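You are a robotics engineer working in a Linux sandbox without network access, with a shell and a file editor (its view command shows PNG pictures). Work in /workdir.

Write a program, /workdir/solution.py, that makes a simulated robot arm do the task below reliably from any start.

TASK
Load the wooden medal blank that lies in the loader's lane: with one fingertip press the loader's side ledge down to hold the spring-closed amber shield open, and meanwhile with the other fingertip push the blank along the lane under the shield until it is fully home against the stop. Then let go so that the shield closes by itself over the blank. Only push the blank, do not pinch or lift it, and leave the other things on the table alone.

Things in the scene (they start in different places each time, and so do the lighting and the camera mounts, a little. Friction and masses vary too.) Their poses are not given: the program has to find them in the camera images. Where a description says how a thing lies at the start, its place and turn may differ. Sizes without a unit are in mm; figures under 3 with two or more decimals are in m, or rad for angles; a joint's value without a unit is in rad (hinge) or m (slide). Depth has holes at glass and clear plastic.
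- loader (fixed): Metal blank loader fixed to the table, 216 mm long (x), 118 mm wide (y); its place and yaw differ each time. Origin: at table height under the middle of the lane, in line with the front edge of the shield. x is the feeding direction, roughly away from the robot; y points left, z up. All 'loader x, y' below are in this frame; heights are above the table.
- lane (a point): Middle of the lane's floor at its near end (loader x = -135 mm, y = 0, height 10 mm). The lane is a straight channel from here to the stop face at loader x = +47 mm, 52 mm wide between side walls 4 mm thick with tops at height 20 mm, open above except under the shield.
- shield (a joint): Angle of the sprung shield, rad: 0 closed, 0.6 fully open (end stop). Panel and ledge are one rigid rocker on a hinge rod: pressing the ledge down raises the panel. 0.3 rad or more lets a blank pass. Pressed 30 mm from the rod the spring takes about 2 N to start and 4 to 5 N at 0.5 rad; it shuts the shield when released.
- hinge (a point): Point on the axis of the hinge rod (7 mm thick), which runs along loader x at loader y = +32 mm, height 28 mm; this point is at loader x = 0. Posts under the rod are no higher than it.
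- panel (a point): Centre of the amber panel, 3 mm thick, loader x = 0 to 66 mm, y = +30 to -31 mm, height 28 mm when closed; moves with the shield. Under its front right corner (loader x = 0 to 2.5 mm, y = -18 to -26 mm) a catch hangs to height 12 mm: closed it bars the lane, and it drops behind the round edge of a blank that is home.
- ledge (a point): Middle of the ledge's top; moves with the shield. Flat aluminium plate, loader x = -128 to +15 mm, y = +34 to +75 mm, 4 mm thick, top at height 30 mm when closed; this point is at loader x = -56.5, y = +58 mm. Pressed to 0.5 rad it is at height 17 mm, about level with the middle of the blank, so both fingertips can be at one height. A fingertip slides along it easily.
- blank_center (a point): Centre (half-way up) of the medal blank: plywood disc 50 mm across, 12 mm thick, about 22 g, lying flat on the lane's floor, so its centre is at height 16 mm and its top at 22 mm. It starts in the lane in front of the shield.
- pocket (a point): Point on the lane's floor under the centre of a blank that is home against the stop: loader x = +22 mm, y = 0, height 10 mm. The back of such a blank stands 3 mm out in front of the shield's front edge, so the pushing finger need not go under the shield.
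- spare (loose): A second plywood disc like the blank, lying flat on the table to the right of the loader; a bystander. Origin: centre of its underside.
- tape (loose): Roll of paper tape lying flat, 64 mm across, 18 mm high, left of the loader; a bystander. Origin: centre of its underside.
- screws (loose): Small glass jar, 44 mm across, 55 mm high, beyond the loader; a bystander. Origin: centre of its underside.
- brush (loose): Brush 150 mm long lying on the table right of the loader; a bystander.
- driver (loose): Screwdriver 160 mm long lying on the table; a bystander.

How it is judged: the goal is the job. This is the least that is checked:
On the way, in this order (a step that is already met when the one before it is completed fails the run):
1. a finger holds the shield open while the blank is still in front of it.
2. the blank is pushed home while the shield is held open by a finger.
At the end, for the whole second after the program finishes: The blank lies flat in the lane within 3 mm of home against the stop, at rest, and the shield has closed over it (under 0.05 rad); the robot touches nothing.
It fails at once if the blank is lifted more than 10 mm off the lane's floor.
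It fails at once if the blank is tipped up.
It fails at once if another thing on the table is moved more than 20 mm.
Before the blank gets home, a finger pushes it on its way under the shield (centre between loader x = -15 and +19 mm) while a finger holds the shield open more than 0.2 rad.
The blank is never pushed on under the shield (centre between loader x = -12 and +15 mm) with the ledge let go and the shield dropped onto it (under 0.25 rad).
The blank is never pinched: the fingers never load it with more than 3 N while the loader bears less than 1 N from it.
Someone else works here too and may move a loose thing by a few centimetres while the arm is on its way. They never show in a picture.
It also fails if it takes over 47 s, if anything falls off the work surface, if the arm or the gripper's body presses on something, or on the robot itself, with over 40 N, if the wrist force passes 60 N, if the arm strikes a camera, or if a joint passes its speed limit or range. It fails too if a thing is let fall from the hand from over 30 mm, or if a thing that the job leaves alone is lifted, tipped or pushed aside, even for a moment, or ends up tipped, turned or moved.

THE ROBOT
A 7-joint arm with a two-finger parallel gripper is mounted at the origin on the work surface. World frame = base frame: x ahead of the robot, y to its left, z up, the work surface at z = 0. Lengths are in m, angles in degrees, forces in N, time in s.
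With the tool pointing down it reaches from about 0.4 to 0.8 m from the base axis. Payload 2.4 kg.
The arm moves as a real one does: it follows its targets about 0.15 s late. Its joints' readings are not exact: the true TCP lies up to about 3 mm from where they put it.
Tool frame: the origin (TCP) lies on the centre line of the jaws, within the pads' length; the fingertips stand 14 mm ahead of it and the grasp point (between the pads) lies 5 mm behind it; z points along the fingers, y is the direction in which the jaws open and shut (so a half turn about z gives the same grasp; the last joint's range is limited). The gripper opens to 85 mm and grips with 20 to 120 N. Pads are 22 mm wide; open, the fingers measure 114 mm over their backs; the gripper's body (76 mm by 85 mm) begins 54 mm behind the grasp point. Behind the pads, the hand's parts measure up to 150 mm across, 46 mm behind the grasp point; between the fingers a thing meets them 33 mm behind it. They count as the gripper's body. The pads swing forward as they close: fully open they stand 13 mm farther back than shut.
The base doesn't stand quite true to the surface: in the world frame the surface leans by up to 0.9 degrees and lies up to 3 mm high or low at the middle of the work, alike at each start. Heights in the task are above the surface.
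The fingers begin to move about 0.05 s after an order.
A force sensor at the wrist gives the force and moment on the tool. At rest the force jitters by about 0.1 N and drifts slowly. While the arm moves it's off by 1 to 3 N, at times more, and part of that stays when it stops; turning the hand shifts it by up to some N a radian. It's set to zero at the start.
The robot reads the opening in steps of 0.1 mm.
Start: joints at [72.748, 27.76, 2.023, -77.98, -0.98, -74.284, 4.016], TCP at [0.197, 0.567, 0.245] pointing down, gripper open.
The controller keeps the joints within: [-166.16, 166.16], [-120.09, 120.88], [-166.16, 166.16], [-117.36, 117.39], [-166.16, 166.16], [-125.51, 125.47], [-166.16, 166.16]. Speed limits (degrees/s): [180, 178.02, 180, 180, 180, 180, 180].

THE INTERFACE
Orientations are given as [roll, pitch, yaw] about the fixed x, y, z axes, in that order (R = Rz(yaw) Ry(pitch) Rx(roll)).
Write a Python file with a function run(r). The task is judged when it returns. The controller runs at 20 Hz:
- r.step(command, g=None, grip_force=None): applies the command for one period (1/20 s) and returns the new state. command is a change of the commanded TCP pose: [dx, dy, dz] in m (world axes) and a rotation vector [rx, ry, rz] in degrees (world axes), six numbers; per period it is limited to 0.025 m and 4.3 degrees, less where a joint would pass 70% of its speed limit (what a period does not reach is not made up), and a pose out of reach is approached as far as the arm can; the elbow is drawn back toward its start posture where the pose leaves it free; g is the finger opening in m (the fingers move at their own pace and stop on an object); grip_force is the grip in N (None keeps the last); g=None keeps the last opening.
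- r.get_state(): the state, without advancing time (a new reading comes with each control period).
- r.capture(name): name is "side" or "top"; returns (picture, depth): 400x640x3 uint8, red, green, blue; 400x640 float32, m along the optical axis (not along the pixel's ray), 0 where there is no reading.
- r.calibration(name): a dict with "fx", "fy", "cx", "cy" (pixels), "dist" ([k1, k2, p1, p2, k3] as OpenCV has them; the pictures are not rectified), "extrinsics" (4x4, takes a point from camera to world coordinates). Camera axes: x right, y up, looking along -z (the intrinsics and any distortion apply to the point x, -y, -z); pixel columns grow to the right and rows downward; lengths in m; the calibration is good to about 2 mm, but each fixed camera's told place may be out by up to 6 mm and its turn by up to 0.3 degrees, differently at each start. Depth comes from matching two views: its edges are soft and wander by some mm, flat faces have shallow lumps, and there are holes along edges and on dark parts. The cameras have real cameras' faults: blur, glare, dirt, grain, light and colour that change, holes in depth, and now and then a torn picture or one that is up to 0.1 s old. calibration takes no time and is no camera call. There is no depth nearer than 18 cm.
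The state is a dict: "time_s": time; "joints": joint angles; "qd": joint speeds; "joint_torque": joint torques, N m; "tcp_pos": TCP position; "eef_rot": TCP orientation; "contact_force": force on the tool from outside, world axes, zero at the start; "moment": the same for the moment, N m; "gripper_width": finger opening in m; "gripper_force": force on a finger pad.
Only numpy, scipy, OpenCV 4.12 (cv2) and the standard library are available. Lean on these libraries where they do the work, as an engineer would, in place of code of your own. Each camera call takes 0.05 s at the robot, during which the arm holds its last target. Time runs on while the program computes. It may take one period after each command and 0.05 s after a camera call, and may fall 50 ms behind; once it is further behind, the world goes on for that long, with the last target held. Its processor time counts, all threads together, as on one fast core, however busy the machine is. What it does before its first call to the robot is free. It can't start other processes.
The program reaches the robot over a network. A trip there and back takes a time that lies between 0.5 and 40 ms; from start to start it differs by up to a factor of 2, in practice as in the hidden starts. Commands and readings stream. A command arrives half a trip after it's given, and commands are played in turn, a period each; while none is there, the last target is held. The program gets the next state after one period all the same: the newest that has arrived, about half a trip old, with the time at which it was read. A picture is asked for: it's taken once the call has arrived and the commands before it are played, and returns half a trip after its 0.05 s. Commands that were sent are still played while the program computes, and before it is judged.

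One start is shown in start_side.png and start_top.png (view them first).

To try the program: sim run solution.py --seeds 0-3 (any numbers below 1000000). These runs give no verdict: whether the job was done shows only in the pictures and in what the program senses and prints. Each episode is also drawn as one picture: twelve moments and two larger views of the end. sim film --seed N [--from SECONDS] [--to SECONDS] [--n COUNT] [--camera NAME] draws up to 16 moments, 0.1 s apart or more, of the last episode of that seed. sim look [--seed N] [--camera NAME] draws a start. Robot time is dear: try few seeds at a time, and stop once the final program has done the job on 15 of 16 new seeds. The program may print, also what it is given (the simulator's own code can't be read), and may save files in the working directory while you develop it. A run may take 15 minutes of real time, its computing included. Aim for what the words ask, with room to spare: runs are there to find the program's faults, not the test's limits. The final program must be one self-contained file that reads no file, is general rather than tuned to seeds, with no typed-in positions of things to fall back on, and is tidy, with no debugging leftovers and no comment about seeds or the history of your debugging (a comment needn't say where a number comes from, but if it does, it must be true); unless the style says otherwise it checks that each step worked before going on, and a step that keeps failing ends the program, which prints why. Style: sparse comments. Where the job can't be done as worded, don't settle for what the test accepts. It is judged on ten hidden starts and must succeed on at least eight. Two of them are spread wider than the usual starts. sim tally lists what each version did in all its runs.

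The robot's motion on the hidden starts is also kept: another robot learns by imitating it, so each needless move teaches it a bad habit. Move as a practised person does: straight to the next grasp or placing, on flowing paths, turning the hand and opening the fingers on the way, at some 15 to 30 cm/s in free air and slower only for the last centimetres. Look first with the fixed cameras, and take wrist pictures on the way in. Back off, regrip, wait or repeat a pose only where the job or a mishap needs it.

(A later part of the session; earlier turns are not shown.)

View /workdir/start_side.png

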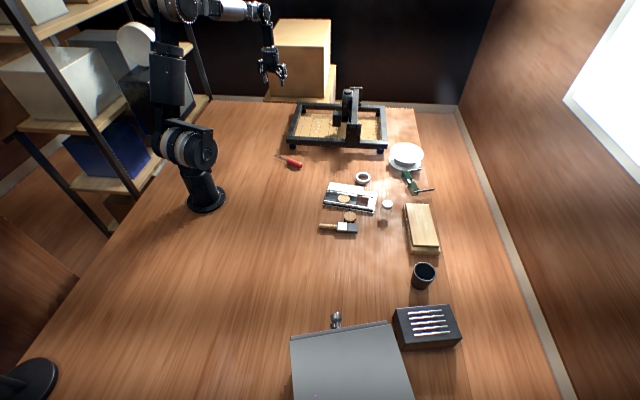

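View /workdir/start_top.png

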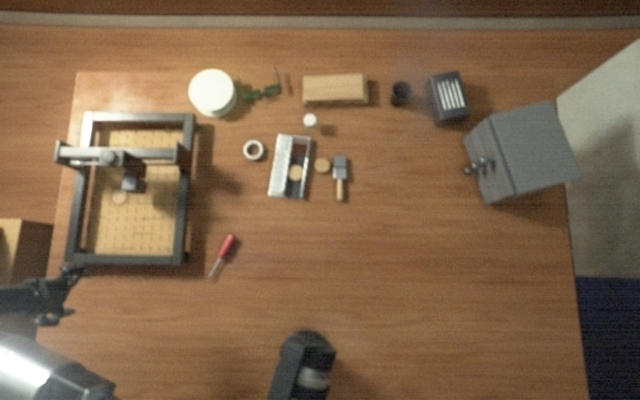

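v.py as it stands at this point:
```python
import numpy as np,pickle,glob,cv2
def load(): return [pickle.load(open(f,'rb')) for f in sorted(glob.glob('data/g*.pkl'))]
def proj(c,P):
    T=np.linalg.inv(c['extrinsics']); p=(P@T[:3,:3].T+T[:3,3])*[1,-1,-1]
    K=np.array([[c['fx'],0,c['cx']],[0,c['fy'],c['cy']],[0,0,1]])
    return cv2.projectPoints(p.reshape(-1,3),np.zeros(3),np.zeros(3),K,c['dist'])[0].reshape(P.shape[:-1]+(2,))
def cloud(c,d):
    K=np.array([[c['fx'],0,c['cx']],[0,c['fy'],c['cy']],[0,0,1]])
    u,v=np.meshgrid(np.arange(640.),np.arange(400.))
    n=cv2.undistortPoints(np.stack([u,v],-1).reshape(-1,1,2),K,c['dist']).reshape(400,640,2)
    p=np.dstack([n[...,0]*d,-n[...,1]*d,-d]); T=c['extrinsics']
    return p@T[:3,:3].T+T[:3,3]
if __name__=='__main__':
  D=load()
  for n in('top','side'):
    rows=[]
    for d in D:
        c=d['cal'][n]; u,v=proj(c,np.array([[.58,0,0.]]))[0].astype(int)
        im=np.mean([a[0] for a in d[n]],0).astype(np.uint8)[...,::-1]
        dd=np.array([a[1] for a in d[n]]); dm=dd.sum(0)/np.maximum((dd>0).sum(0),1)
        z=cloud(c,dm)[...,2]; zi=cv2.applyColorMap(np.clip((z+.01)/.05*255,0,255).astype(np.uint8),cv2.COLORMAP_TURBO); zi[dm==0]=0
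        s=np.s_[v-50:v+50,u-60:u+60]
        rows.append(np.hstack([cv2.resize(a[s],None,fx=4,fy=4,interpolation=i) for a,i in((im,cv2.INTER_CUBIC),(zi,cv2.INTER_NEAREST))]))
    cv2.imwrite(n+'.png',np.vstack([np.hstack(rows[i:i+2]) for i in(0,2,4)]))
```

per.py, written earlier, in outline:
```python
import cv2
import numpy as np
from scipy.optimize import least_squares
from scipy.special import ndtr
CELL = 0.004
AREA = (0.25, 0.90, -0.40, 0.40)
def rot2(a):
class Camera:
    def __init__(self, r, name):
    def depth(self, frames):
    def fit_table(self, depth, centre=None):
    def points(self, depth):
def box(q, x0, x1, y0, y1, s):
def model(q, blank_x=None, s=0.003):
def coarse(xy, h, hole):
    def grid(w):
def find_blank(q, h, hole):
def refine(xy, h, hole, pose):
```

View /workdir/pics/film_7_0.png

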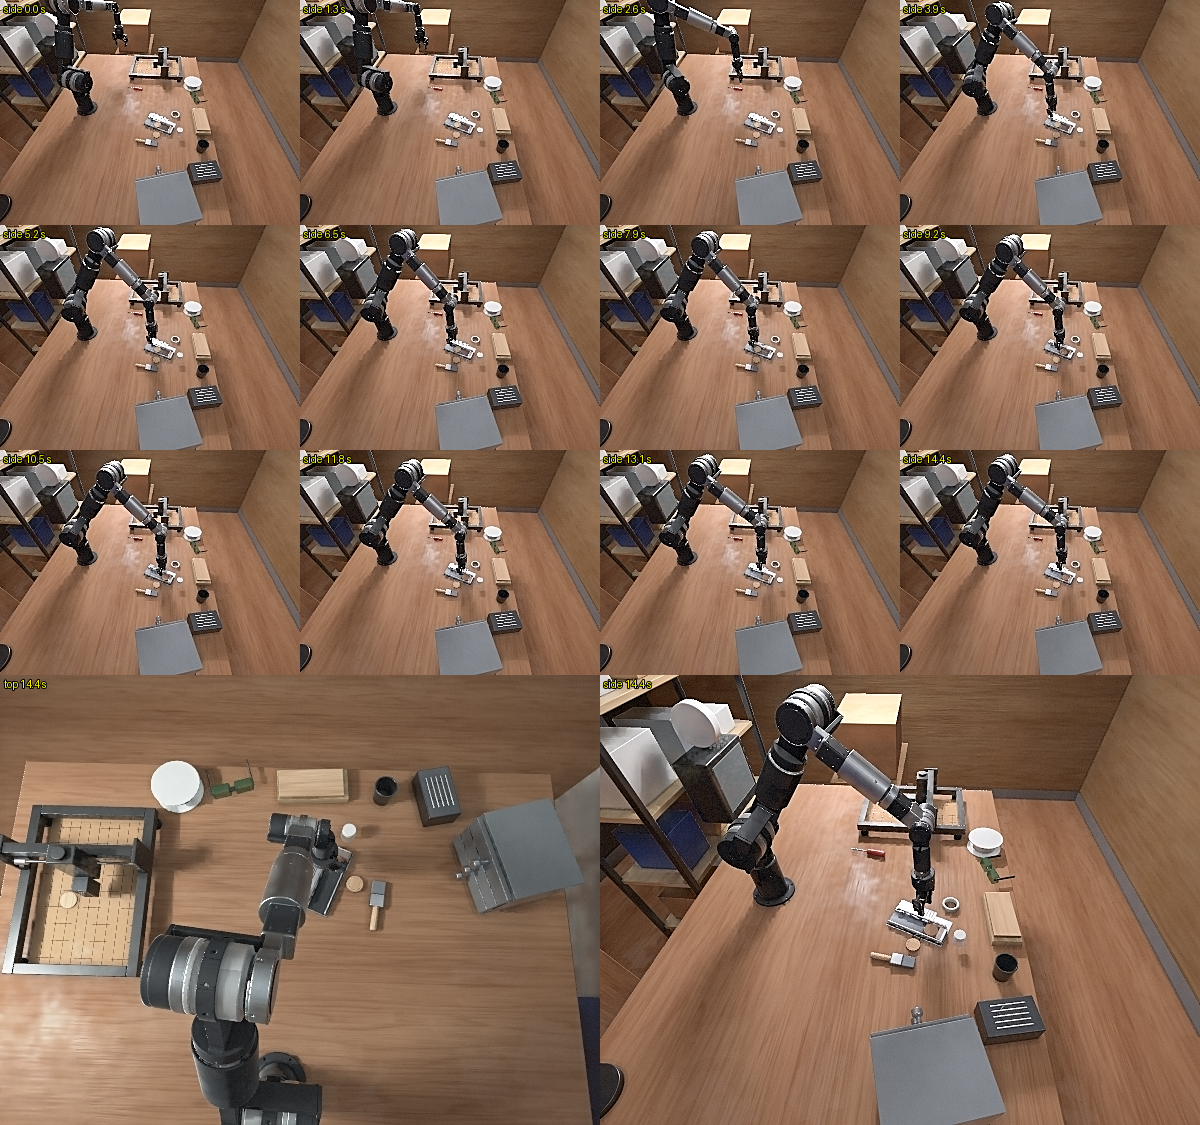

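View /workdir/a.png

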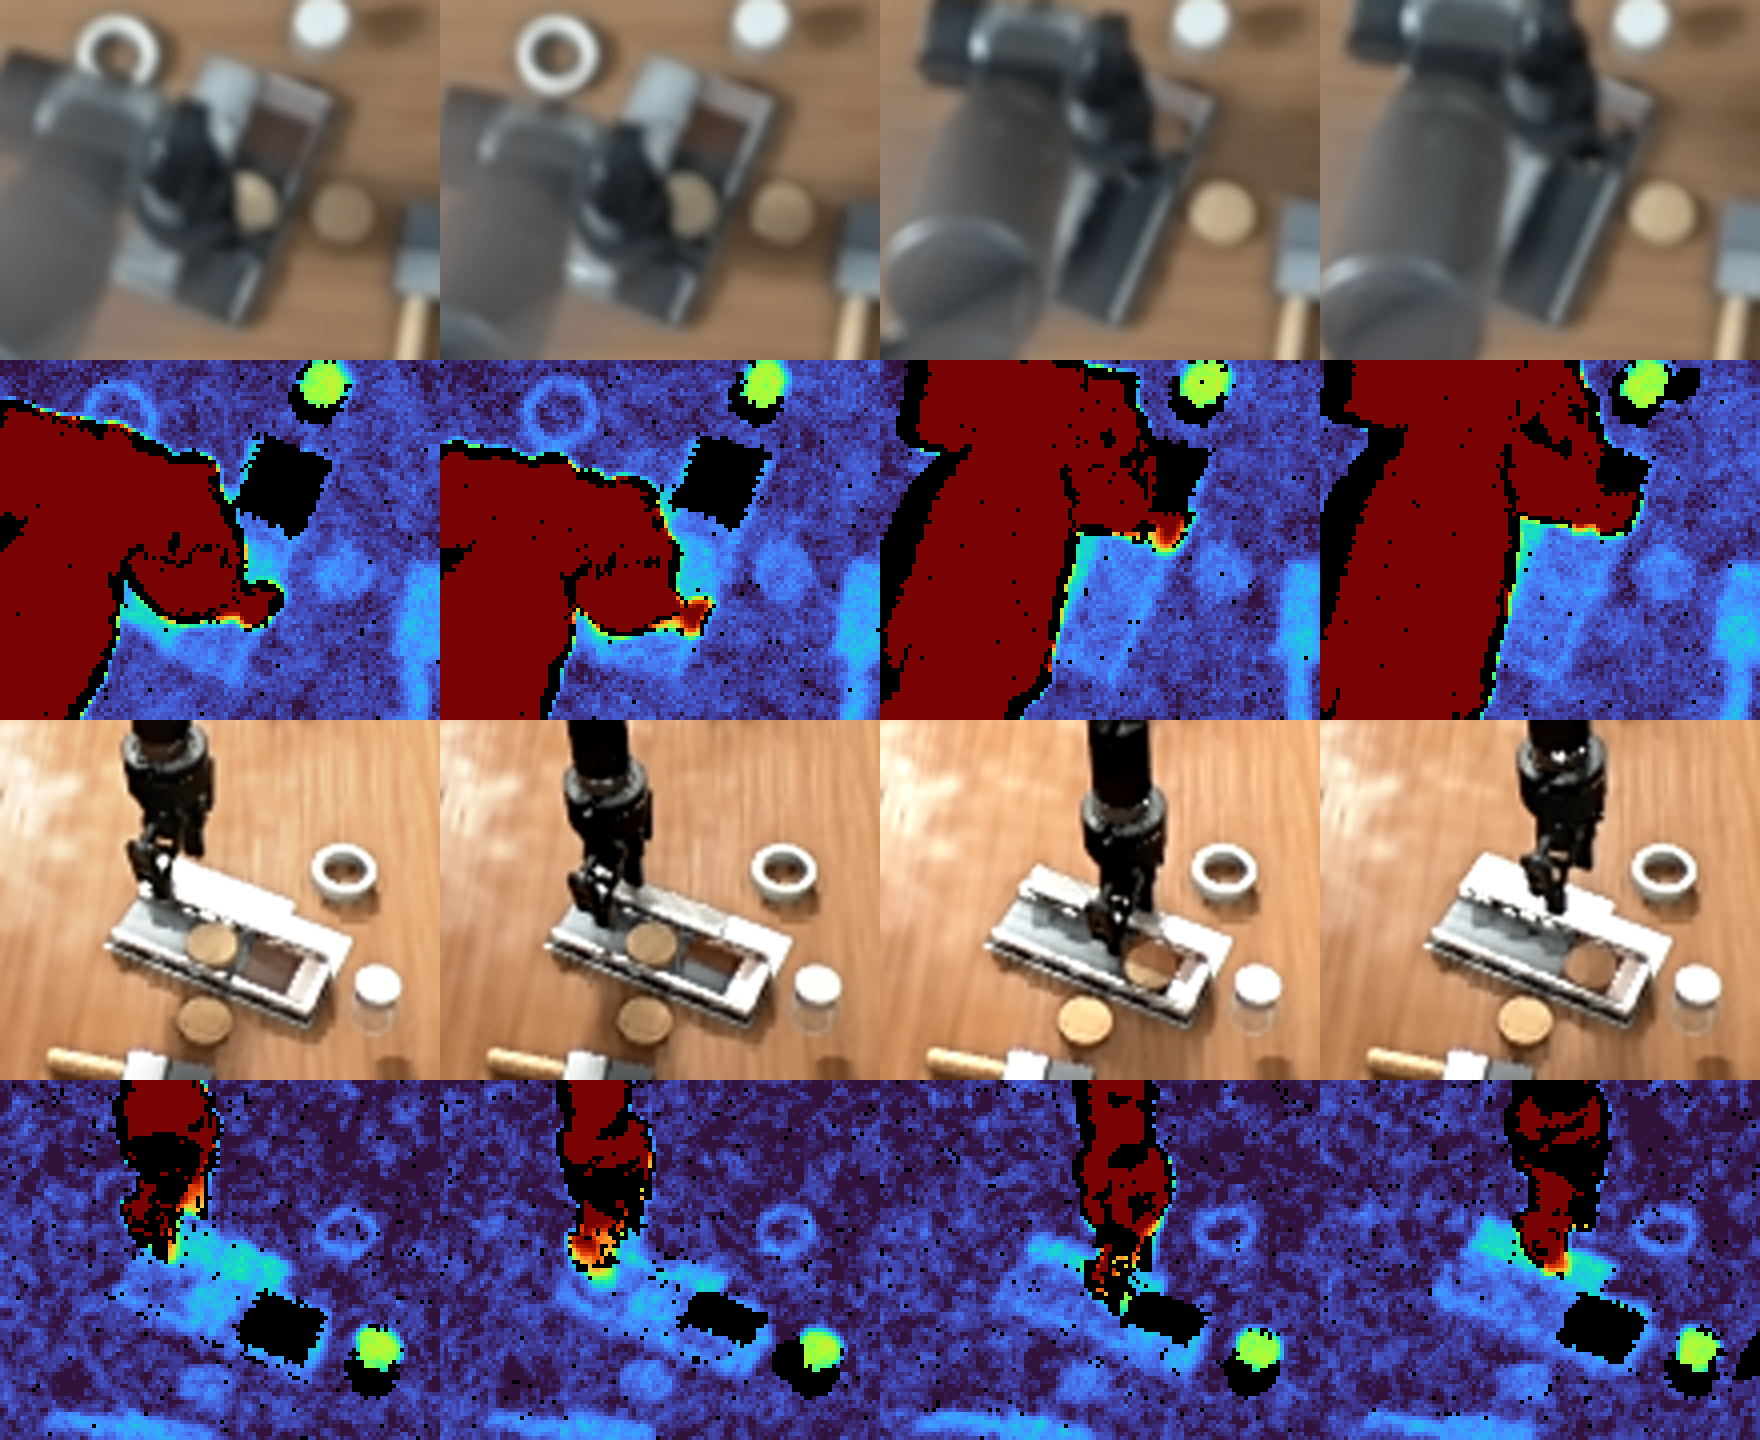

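```bash
cd /workdir; cat > t2.py <<'E'
from v import *
ims=[]
for d in load():
    H=np.zeros((300,330),np.float32)
    for n in('top','side'):
        dm=d[n][0][1]; P=cloud(d['cal'][n],dm)[dm>0]; i=((1.0-P[:,0])/.003).astype(int); j=((.8-P[:,1])/.003).astype(int)
        ok=(i>=0)&(i<300)&(j>=0)&(j<330); np.maximum.at(H,(i[ok],j[ok]),P[ok,2])
    im=cv2.resize(cv2.applyColorMap(np.clip(cv2.dilate(H,np.ones((2,2)))/.25*255,0,255).astype(np.uint8),cv2.COLORMAP_TURBO),None,fx=1.8,fy=1.8,interpolation=0)
    f=lambda x,y:(int((.8-y)/.003*1.8),int((1-x)/.003*1.8))
    cv2.line(im,f(.197,.567),f(.62,.22),(255,255,255)); ims.append(im)
    x=1-np.arange(300)*.003; print([round(float(np.percentile(H[(x>a)&(x<a+.05),90:170],99.5)),3) for a in np.arange(.35,.8,.05)])
cv2.imwrite('a.png',np.vstack([np.hstack(ims[:3]),np.hstack(ims[3:])]))
E
python t2.py
cat > t3.py <<'E'
from per import *; import pickle,sys
d=pickle.load(open('data/e_251779.pkl','rb'))
class R:
    def calibration(s,n): return d['cal'][n]
c=Camera(R(),'side'); c.plane=d['planes'][1]; p=d['ps'][1]
for k,(P,s) in d['pics'].items():
  for fr in P['side']:
    dep=fr[1].ravel()[c.keep].astype(float); dep[dep==0]=np.nan
    xy,h,hole=c.points(dep); x0,_,_=c.points(dep*np.nan)
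    q=(x0-p[:2])@rot2(p[2]); e=(c.eye[:2]-p[:2])@rot2(p[2]); ez=c.eye[2]-.028
    m=(q[:,0]>.012)&(q[:,0]<.054)&(q[:,1]>-.045)&(q[:,1]<.02)
    a=np.arange(-.1,.65,.01); ey=.032-.063*np.cos(a); z=.063*np.sin(a); edge=e[1]+(ey-e[1])*ez/(ez-z)
    cost=((ndtr((q[m,1]-edge[:,None])/.002)-hole[m])**2).sum(1)
    qq=(xy-p[:2])@rot2(p[2]); lm=(qq[:,0]>-.12)&(qq[:,0]<.005)&(qq[:,1]>.05)&(qq[:,1]<.068)&~hole&(h<.04)
    print(k,a[cost.argmin()].round(2),find_blank(qq,h,hole),np.median(h[lm]),lm.sum())
E
python t3.py
```

View /workdir/a.png

```text
[0.056, 0.057, 0.114, 0.221, 0.224, 0.151, 0.057, 0.058, 0.057]
[0.064, 0.066, 0.065, 0.23, 0.236, 0.162, 0.068, 0.065, 0.066]
[0.059, 0.061, 0.063, 0.223, 0.228, 0.153, 0.059, 0.058, 0.058]
[0.06, 0.056, 0.08, 0.227, 0.228, 0.156, 0.06, 0.06, 0.063]
[0.054, 0.059, 0.061, 0.23, 0.233, 0.151, 0.056, 0.057, 0.059]
[0.059, 0.059, 0.094, 0.229, 0.233, 0.155, 0.065, 0.061, 0.059]
hover -0.1 (np.float64(-0.04099999999999994), np.float64(0.014912346331866267)) 0.02922552646688581 84
hover -0.1 (np.float64(-0.036999999999999936), np.float64(0.012091180069299436)) 0.030129672016037 71
press 0.33 (np.float64(-0.03899999999999994), np.float64(0.008368561804443665)) 0.017567442731211247 57
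press 0.35 (np.float64(-0.04099999999999994), np.float64(0.009940414924693153)) 0.017845366453603573 52
home 0.35 (np.float64(-0.02099999999999992), np.float64(0.003052304716387803)) 0.016701061149987206 34
home 0.35 (np.float64(-0.06299999999999996), np.float64(0.0031291514890505637)) 0.020256051778179296 36
end -0.1 (np.float64(-0.07399999999999997), np.float64(0.002104612786762559)) 0.0310042007118434 50
end -0.1 (np.float64(-0.05399999999999995), np.float64(0.0021670394233451276)) 0.03104751768590619 50
```

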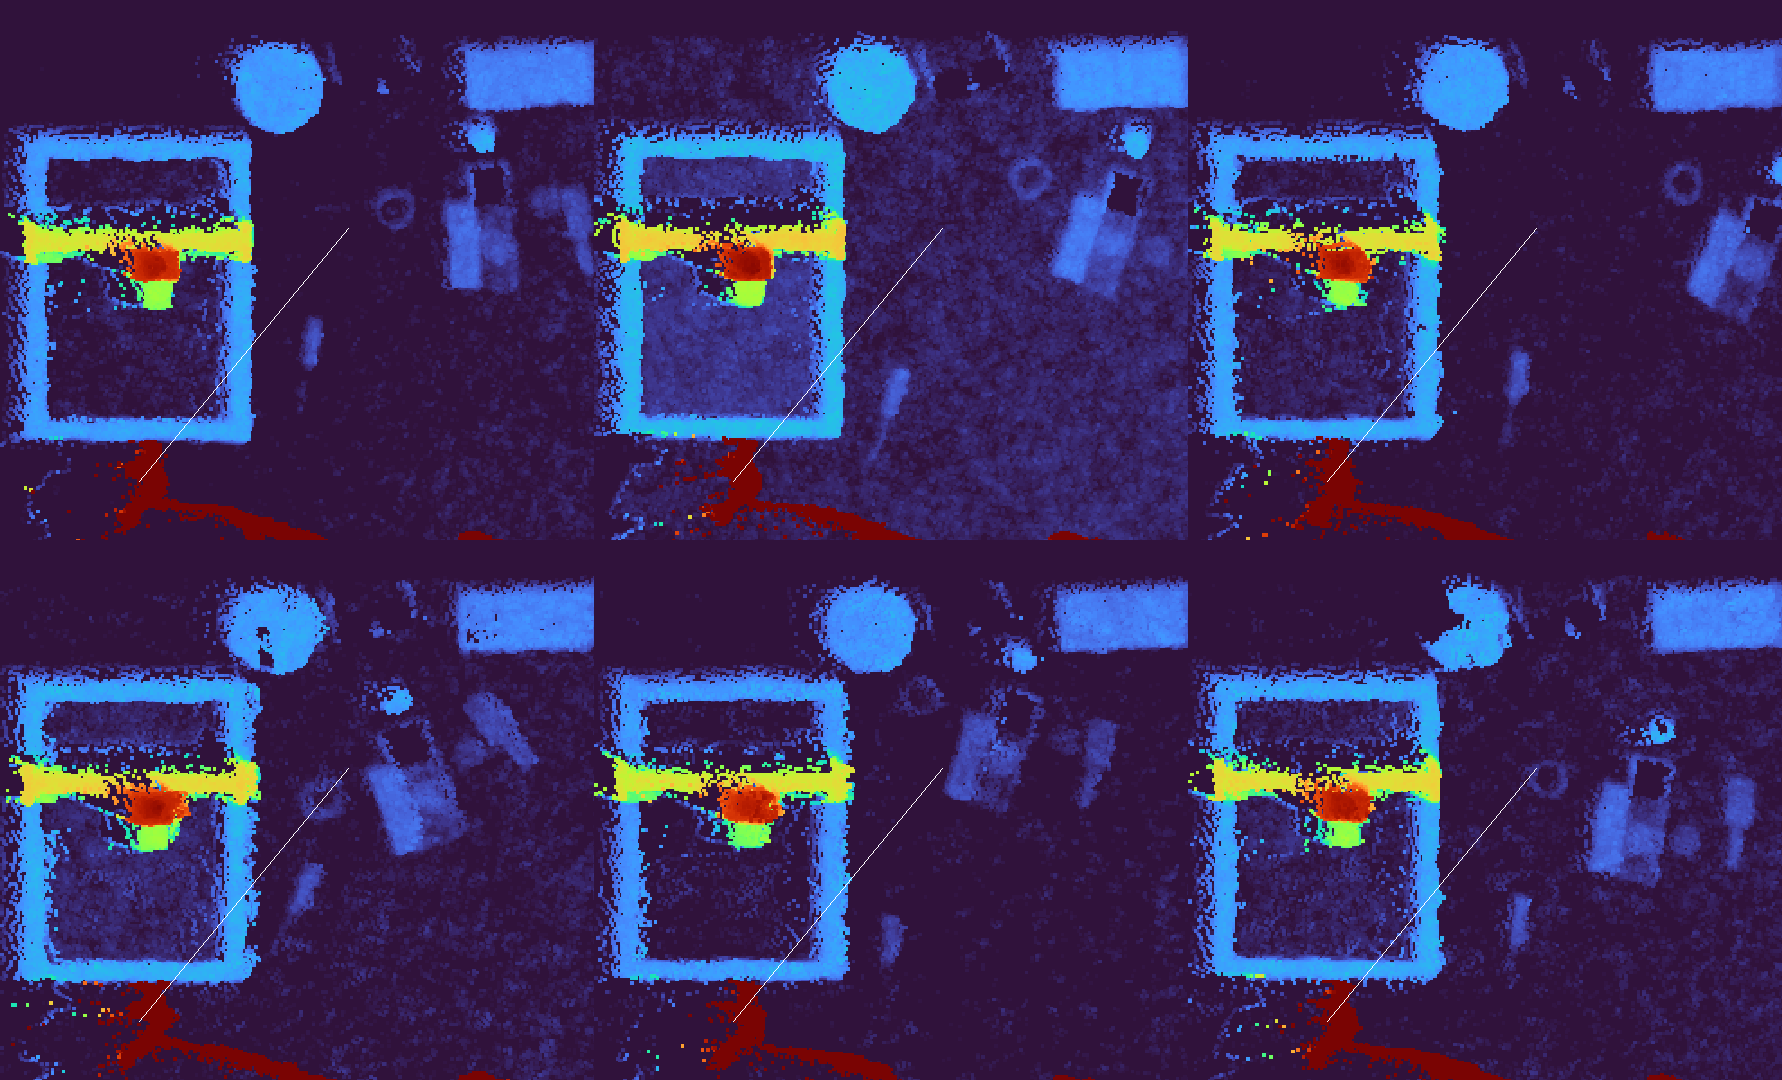

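```bash
cd /workdir; cat > solution.py <<'E'
"""Load the medal blank: one fingertip holds the ledge down while the other pushes the blank home."""
import cv2
import numpy as np
from scipy.interpolate import BPoly
from scipy.optimize import least_squares
from scipy.spatial.transform import Rotation, Slerp
from scipy.special import ndtr

DT = 0.05
AREA = (0.25, 0.95, -0.42, 0.42)  # part of the table searched: x range, y range
CELL = 0.004

# The loader, in its own frame.
HINGE_Y, HINGE_Z = 0.032, 0.028
LEDGE_Z, LEDGE_START = 0.030, -0.128
PANEL_WIDTH, FULLY_OPEN = 0.063, 0.6
RADIUS, HOME_X = 0.025, 0.022

# The hand leans back to clear the raised panel, and sideways to lower the pushing finger.
LEAN = Rotation.from_euler("xyx", [180, -6, 2.5], degrees=True)
OPENING = 0.056
TIP_AHEAD = 0.010
HALF_PAD = 0.011
LEVER = 0.028  # hinge to pressing fingertip
PRESS = 0.0135
GAP = 0.014  # room left behind the blank when coming down
CLEAR_Z = 0.080
CRUISE, SLIDE, FEEL, CREEP = 0.27, 0.08, 0.025, 0.015
ATTEMPTS = 3


class Failure(Exception):
    pass


def rot2(a):
    return np.array([[np.cos(a), -np.sin(a)], [np.sin(a), np.cos(a)]])


def soft_step(d):
    return ndtr(d / 0.003)


def inside(q, x0, x1, y0, y1):
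    return (q[:, 0] > x0) & (q[:, 0] < x1) & (q[:, 1] > y0) & (q[:, 1] < y1)


def disc(q, x):
    return soft_step(RADIUS - np.hypot(q[..., 0] - x, q[..., 1]))


def loader_model(q, blank_x):
    """Blurred height of the loader at points q, and the depth hole that its panel makes."""
    def box(x0, x1, y0, y1):
        x, y = q[..., 0], q[..., 1]
        return (soft_step(x - x0) - soft_step(x - x1)) * (soft_step(y - y0) - soft_step(y - y1))

    h = 0.003 * box(-0.137, 0.079, -0.038, 0.080)
    h += 0.017 * box(-0.135, 0.066, -0.030, 0.030) - 0.010 * box(-0.135, 0.047, -0.026, 0.026)
    h += 0.027 * (box(LEDGE_START, 0.015, 0.030, 0.075) + box(0.015, 0.066, 0.030, 0.0355))
    h += 0.012 * disc(q, blank_x)
    panel = box(0, 0.066, -0.031, 0.030)
    return h + panel * (HINGE_Z - h), panel


class Camera:
    """A fixed depth camera with its own estimate of the table plane and the loader's pose."""

    def __init__(self, r, name):
        self.r, self.name = r, name
        c = r.calibration(name)
        K = np.array([[c["fx"], 0, c["cx"]], [0, c["fy"], c["cy"]], [0, 0, 1]])
        uv = np.dstack(np.meshgrid(np.arange(640.0), np.arange(400.0))).reshape(-1, 1, 2)
        n = cv2.undistortPoints(uv, K, np.asarray(c["dist"], float)).reshape(-1, 2)
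        T = np.asarray(c["extrinsics"])
        self.eye = T[:3, 3]
        rays = np.c_[n[:, 0], -n[:, 1], -np.ones(len(n))] @ T[:3, :3].T
        on_table = self.eye - rays * (self.eye[2] / np.minimum(rays[:, 2:], -1e-6))
        self.pixels = np.flatnonzero(inside(on_table, *AREA))
        self.rays = rays[self.pixels]
        self.depth = self.plane = self.pose = None

    def look(self, frames):
        d = np.array([self.r.capture(self.name)[1].ravel()[self.pixels] for _ in range(frames)])
        n = (d > 0).sum(0)
        self.depth = np.where(2 * n > frames, d.sum(0) / np.maximum(n, 1), np.nan)

    def fit_table(self, around=None):
        p = (self.eye + self.rays * self.depth[:, None])[np.isfinite(self.depth)][::3]
        if around is not None:
            p = p[np.linalg.norm(p[:, :2] - around, axis=1) < 0.22]
        A = np.c_[p[:, :2], np.ones(len(p))]
        self.plane = np.array([0, 0, np.median(p[:, 2])])
        for tolerance in (0.012, 0.007, 0.005, 0.005):
            near = np.abs(p[:, 2] - A @ self.plane) < tolerance
            self.plane = np.linalg.lstsq(A[near], p[near, 2], rcond=None)[0]

    def points(self, at_panel=False):
        """World x, y and height of each pixel, and the holes, which are put at the panel's height."""
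        normal = np.array([-self.plane[0], -self.plane[1], 1])
        h0, dh = self.eye @ normal - self.plane[2], self.rays @ normal
        hole = np.isnan(self.depth)
        d = np.where(hole | at_panel, (HINGE_Z - h0) / dh, self.depth)
        return self.eye[:2] + self.rays[:, :2] * d[:, None], h0 + dh * d, hole

    def local(self, xy):
        return (xy - self.pose[:2]) @ rot2(self.pose[2])

    def search_loader(self):
        """Best template match in the height map: score and pose (x, y, yaw)."""
        self.fit_table()
        xy, h, hole = self.points()
        bins = [np.arange(lo, hi, CELL) for lo, hi in (AREA[:2], AREA[2:])]
        count, *layers = [cv2.GaussianBlur(np.histogram2d(*xy.T, bins, weights=w)[0], (0, 0), 0.8)
                          for w in (None, np.clip(h, 0, 0.05), 0.015 * hole)]
        image = (np.dstack(layers) / (count[..., None] + 1e-4)).astype(np.float32)
        half, middle = 32, np.array([-0.03, 0.02])
        grid = (np.indices((2 * half + 1,) * 2).transpose(1, 2, 0) - half) * CELL
        matches = []
        for yaw in np.radians(np.arange(-72, 73, 6)):
            height, panel = loader_model(grid @ rot2(yaw) + middle, -0.06)
            template = np.dstack([height, 0.015 * panel]).astype(np.float32)
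            _, score, _, (j, i) = cv2.minMaxLoc(cv2.matchTemplate(image, template, cv2.TM_CCOEFF_NORMED))
            centre = (np.array([i, j]) + half + 0.5) * CELL + AREA[::2]
            matches.append((score, np.r_[centre - rot2(yaw) @ middle, yaw]))
        return max(matches, key=lambda m: m[0])

    def fit_loader(self, guess):
        """Refine the loader's pose; returns whether the model fits."""
        self.pose = guess
        self.fit_table(guess[:2])
        blank_x = self.blank_x() or HOME_X
        xy, h, hole = self.points()
        near = inside(self.local(xy), -0.150, 0.080, -0.042, 0.090)
        xy, h, hole = xy[near], h[near], hole[near]

        def residual(p):
            height, panel = loader_model((xy - p[:2]) @ rot2(p[2]), p[3])
            return np.r_[(height - h)[~hole], 0.010 * (panel - hole)]

        fit = least_squares(residual, [*guess, blank_x], loss="soft_l1", f_scale=0.003,
                            x_scale=[1, 1, 10, 1], max_nfev=15, ftol=1e-4)
        self.pose = fit.x[:3]
        return np.mean(np.abs(fit.fun)) < 0.004

    def blank_x(self):
        """Loader x of the blank's centre, or None if the open part of the lane shows no blank."""
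        xy, h, hole = self.points()
        q = self.local(xy)
        lane = inside(q, -0.132, -0.006, -0.020, 0.018) & ~hole & (h < 0.032)
        if lane.sum() < 60:
            return None
        xs = np.arange(-0.120, 0.0, 0.001)
        shapes = disc(q[lane], xs[:, None])
        shapes -= shapes.mean(1, keepdims=True)
        norm = np.linalg.norm(shapes, axis=1) + 1e-6
        match = shapes @ h[lane] / norm
        best = np.argmax(match)
        return xs[best] if match[best] / norm[best] > 0.007 and norm[best] > 2 else None

    def panel_edge(self):
        """Loader y at which the panel's free edge is seen, at the closed panel's height."""
        xy, _, hole = self.points(at_panel=True)
        q = self.local(xy)
        strip = inside(q, 0.014, 0.052, -0.048, 0.022)
        ys = np.arange(-0.045, 0.020, 0.0005)
        return ys[np.argmin(((soft_step(q[strip, 1] - ys[:, None]) - hole[strip]) ** 2).sum(1))]

    def shield_angle(self, closed_edge):
        angles = np.linspace(-0.2, 0.7, 91)
        eye_y, eye_z = self.local(self.eye[:2])[1], self.eye[2] - HINGE_Z
        y, z = HINGE_Y - PANEL_WIDTH * np.cos(angles), PANEL_WIDTH * np.sin(angles)
        shifts = eye_y + (y - eye_y) * eye_z / (eye_z - z) - (HINGE_Y - PANEL_WIDTH)
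        return np.interp(self.panel_edge() - closed_edge, shifts, angles)


def survey(top, side):
    """The loader's origin and axes in the world, and the blank's place in the lane."""
    for _ in range(ATTEMPTS):
        top.look(3)
        side.look(3)
        for finder in (top, side):
            score, guess = finder.search_loader()
            if score > 0.7:
                break
        else:
            continue
        good = [c for c in (top, side) if c.fit_loader(guess)]
        seen = [x for x in (c.blank_x() for c in good) if x is not None]
        if seen:
            x, y, yaw = np.mean([c.pose for c in good], axis=0)
            plane = np.mean([c.plane for c in good], axis=0)
            along = [np.cos(yaw), np.sin(yaw), 0]
            axes = Rotation.align_vectors([[-plane[0], -plane[1], 1], along], [[0, 0, 1], [1, 0, 0]], [np.inf, 1])[0]
            return np.array([x, y, plane @ [x, y, 1]]), axes, np.mean(seen)
    raise Failure("the cameras show no loader with a blank in its lane")


def path(points, speed, start=0.0, end=0.0, accel=0.4):
    """One target per period along the Bezier curve with these control points."""
    curve = BPoly(np.array(points)[:, None], [0, 1])(np.linspace(0, 1, 300))
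    arc = np.r_[0, np.cumsum(np.linalg.norm(np.diff(curve, axis=0), axis=1))]
    stops, s, v = [], 0.0, start
    while s < arc[-1] - 1e-5:
        braking = np.sqrt(2 * accel * (arc[-1] - s) + (accel * DT / 2) ** 2 + end ** 2) - accel * DT / 2
        v = min(speed, v + accel * DT, max(braking, end))
        s += v * DT
        stops.append(s)
    return np.column_stack([np.interp(stops, arc, c) for c in curve.T])


class Hand:
    """Moves the point midway between the fingertips, in the loader's frame."""

    def __init__(self, r, origin, axes):
        self.r, self.origin, self.axes = r, origin, axes
        state = r.get_state()
        self.working_turn = axes * LEAN
        self.tip = self.working_turn.apply([0, 0, TIP_AHEAD])
        self.turn = Rotation.from_euler("xyz", state["eef_rot"], degrees=True)
        self.read(state)
        self.target, self.speed = self.pos.copy(), 0.0

    def read(self, state):
        self.pos = self.axes.inv().apply(state["tcp_pos"] + self.tip - self.origin)
        self.force = self.axes.inv().apply(state["contact_force"])
        self.pad = state["gripper_force"]

    def step(self, target=None, turn=None):
        target = self.target if target is None else np.array(target)
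        turn = self.turn if turn is None else turn
        move = self.axes.apply(target - self.target)
        self.read(self.r.step(np.r_[move, (turn * self.turn.inv()).as_rotvec(degrees=True)], g=OPENING))
        self.target, self.turn, self.speed = target, turn, np.linalg.norm(move) / DT

    def follow(self, targets):
        for target in targets:
            self.step(target)


class Job:
    def __init__(self, r):
        top, self.side = Camera(r, "top"), Camera(r, "side")
        origin, axes, self.blank_x = survey(top, self.side)
        self.closed_edge = self.side.panel_edge()
        self.hand = Hand(r, origin, axes)
        self.line_y = HINGE_Y + LEVER - OPENING / 2

    def landing(self):
        x = max(self.blank_x - RADIUS - GAP - HALF_PAD, LEDGE_START - 0.002)
        return np.array([x, self.line_y, LEDGE_Z + 0.009])

    def approach(self):
        """Swing over to the lane, with a last glance in case the blank has been moved."""
        hand, goal = self.hand, self.landing()
        level = hand.target + (goal - hand.target) * [0.4, 0.4, 0]
        targets = path([hand.target, level, goal + [0, 0, 0.12], goal], CRUISE, end=FEEL)
        glance = np.argmax(targets[:, 2] < CLEAR_Z)
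        turns = Slerp([0, 1], Rotation.concatenate([hand.turn, hand.working_turn]))
        for target, u in zip(targets[:glance], np.linspace(0, 1, glance)):
            hand.step(target, turns(u * u * (3 - 2 * u)))
        self.side.look(1)
        seen = self.side.blank_x()
        if seen is not None and seen < self.blank_x - 0.006:
            self.blank_x = seen
            self.come_down()
        else:
            hand.follow(targets[glance:])

    def come_down(self):
        hand, goal = self.hand, self.landing()
        points = [hand.target, hand.target - [0, 0, 0.01], goal + [0, 0, 0.025], goal]
        hand.follow(path(points, CRUISE, start=hand.speed, end=FEEL))

    def press_ledge(self):
        """Feel for the ledge, then press it a set depth, which also puts the other finger in the lane."""
        hand = self.hand
        before = hand.pos[2]
        while hand.pad < 0.3:
            if hand.pos[2] < LEDGE_Z - 0.012:
                self.line_y -= 0.008
                raise Failure("the finger missed the ledge")
            before, free = hand.pos[2], hand.force[2]
            hand.step(hand.target - [0, 0, FEEL * DT])
        touch = (before + hand.pos[2]) / 2
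        bottom = touch - PRESS
        for _ in range(30):
            hand.step([*hand.target[:2], max(hand.target[2] - FEEL * DT, bottom)])
            depth = touch - hand.pos[2]
            if hand.pad > 4.5:
                if depth < 0.008:
                    raise Failure("a finger came down on something hard")
                # At the shield's end stop: the finger is too near the hinge.
                self.line_y += LEVER - depth / np.tan(FULLY_OPEN)
                hand.step([*hand.target[:2], hand.pos[2]])
                out = np.array([hand.target[0], self.line_y, bottom])
                hand.follow(path([hand.target, [*out[:2], hand.target[2]], out], FEEL))
                break
            if depth > PRESS - 0.0012:
                break
        else:
            raise Failure("the ledge did not go down")
        self.check_held()

    def check_held(self):
        if self.hand.pad < 0.3:
            self.line_y -= 0.008
            raise Failure("the finger slipped off the ledge")

    def push_home(self):
        """Slide along the ledge until the blank is felt against the stop."""
        hand = self.hand
        start, home = hand.target.copy(), HOME_X - RADIUS - HALF_PAD
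        near, beyond = [[x, *start[1:]] for x in (home - 0.009, home + 0.016)]
        targets = np.r_[path([start, near], SLIDE, end=CREEP, accel=0.2), path([near, beyond], CREEP, CREEP, CREEP)]
        drag = []
        for target in targets:
            hand.step(target)
            self.check_held()
            if -hand.force[0] > (np.median(drag) + 4 if len(drag) > 3 else 20):
                if hand.pos[0] > home - 0.014:
                    return
                self.line_y -= 0.005
                raise Failure("the blank stuck short of home")
            if hand.pos[0] > start[0] + 0.004:
                drag.append(-hand.force[0])
        raise Failure("the stop was not felt")

    def let_go(self):
        """Draw back before rising, so that the pad cannot drag the blank up."""
        hand = self.hand
        hand.step(hand.pos - [0.001, 0, 0])
        back = hand.target - [0.004, 0, 0]
        corner = back - [0.005, 0, 0]
        hand.follow(path([hand.target, back], FEEL, end=FEEL))
        hand.follow(path([back, corner, corner + [0, 0, 0.005], [*corner[:2], CLEAR_Z]], CRUISE, start=FEEL))

    def inspect(self):
        """The shield shuts only over a blank that is home, or over none."""
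        self.side.look(3)
        seen = self.side.blank_x()
        self.blank_x = 0.0 if seen is None else seen
        if seen is not None:
            return "the blank is still in the open lane"
        if self.side.shield_angle(self.closed_edge) > 0.1:
            return "the shield has not closed"
        return None

    def load(self):
        self.approach()
        for attempt in range(ATTEMPTS):
            if attempt:
                self.come_down()
            mishap = None
            try:
                self.press_ledge()
                self.push_home()
            except Failure as failure:
                mishap = str(failure)
            self.let_go()
            fault = self.inspect()
            if fault is None:
                return
            print(f"Attempt {attempt + 1}: {mishap or fault}")
        raise Failure(f"the blank was not loaded in {ATTEMPTS} attempts")


def run(r):
    try:
        Job(r).load()
        print("The blank is home and the shield is closed.")
    except Failure as failure:
        print(f"Stopped: {failure}")
E
sed -i 's/before, free = hand.pos\[2\], hand.force\[2\]/before = hand.pos[2]/' solution.py
cat > t4.py <<'E'
from solution import *; from v import load; import time,pickle
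np.set_printoptions(precision=4,suppress=True,linewidth=150)
class R:
    def __init__(s,d): s.d=d; s.i=0
    def calibration(s,n): return s.d['cal'][n]
    def capture(s,n): s.i+=1; return s.d[n][s.i%len(s.d[n])]
for d in load():
    r=R(d); t,s=Camera(r,'top'),Camera(r,'side'); t0=time.time(); o,a,b=survey(t,s)
    print(o,a.as_euler('xyz',True),b,round(time.time()-t0,2),t.pose,s.pose,round(s.search_loader()[0],2)); s.fit_table(o[:2]); e=s.panel_edge(); out=[]
    for k in range(4): s.look(1); out+=[s.blank_x(),s.shield_angle(e)]
    print('   ',e,np.array(out))
    if abs(d['cal']['top']['extrinsics'][0][3]-.25178)<1e-5:
        E=pickle.load(open('data/e_251779.pkl','rb'))
        for k,(P,_) in E['pics'].items(): r.d=dict(d,**P); s.look(2); print(k,s.blank_x(),s.shield_angle(e))
print(LEAN.as_matrix())
p=path([[0,0,0],[.05,0,0]],.08,end=.015,accel=.2); print(np.diff(p[:,0])*20)
p=path([[0,0,0],[.3,0,0]],.27); print(np.diff(p[:,0])*20)
E
OMP_NUM_THREADS=1 python t4.py
```

```text
[ 0.657  -0.0156 -0.0048] [-0.5924  0.0949  3.8434] -0.06099999999999994 0.18 [ 0.655  -0.0187  0.0712] [ 0.6589 -0.0126  0.063 ] 0.87
    -0.03749999999999999 [-0.058   0.0092 -0.061   0.     -0.062   0.0184 -0.059   0.    ]
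[ 0.647  -0.07   -0.0003] [ -0.3054  -0.1051 -18.0438] -0.04599999999999993 0.17 [ 0.6444 -0.0738 -0.3255] [ 0.6495 -0.0662 -0.3043] 0.87
    -0.03849999999999999 [-0.045  -0.0103 -0.048  -0.0103 -0.046  -0.0207 -0.044   0.0101]
[ 0.6024 -0.1475 -0.0042] [ -0.3647   0.138  -21.5299] -0.041499999999999926 0.19 [ 0.6049 -0.149  -0.3892] [ 0.5998 -0.146  -0.3623] 0.84
    -0.03649999999999999 [-0.041   0.     -0.04   -0.0119 -0.038  -0.0119 -0.042   0.    ]
hover -0.039999999999999925 5.909760351003855e-16
press -0.040999999999999925 0.3899643591326029
home None 0.41230641887394676
end None -0.011867066006344644
[ 0.627   0.1104 -0.0028] [-0.2276  0.3189 20.3998] -0.05649999999999994 0.17 [0.6247 0.1144 0.3631] [0.6293 0.1064 0.349 ] 0.9
    -0.039999999999999994 [-0.058  -0.0173 -0.057   0.     -0.058   0.0085 -0.055   0.0169]
[ 0.6818  0.1093 -0.0075] [ -0.2942   0.0354 -17.9806] -0.04699999999999993 0.18 [ 0.6816  0.1104 -0.3109] [ 0.682   0.1082 -0.3167] 0.86
    -0.040999999999999995 [-0.046  -0.0163 -0.044   0.     -0.045   0.0159 -0.048  -0.0081]
[ 0.5685  0.0387 -0.002 ] [-0.1949 -0.0071 -9.8194] -0.06549999999999995 0.19 [ 0.5706  0.0381 -0.1658] [ 0.5664  0.0393 -0.1769] 0.88
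    -0.03599999999999999 [-0.063   0.0175 -0.065   0.0347 -0.063   0.     -0.064  -0.0457]
[[ 0.9945 -0.      0.1045]
 [-0.0046 -0.999   0.0434]
 [ 0.1044 -0.0436 -0.9936]]
[0.02   0.03   0.04   0.05   0.06   0.07   0.08   0.08   0.08   0.08   0.08   0.0765 0.0665 0.0565 0.0465 0.0365 0.0265 0.0107]
[0.04   0.06   0.08   0.1    0.12   0.14   0.16   0.18   0.2    0.22   0.24   0.26   0.27   0.27   0.27   0.27   0.27   0.27   0.27   0.27   0.27
 0.2548 0.2348 0.2148 0.1948 0.1748 0.1548 0.1348 0.1148 0.0948 0.0748 0.0548 0.0348 0.0128]
```

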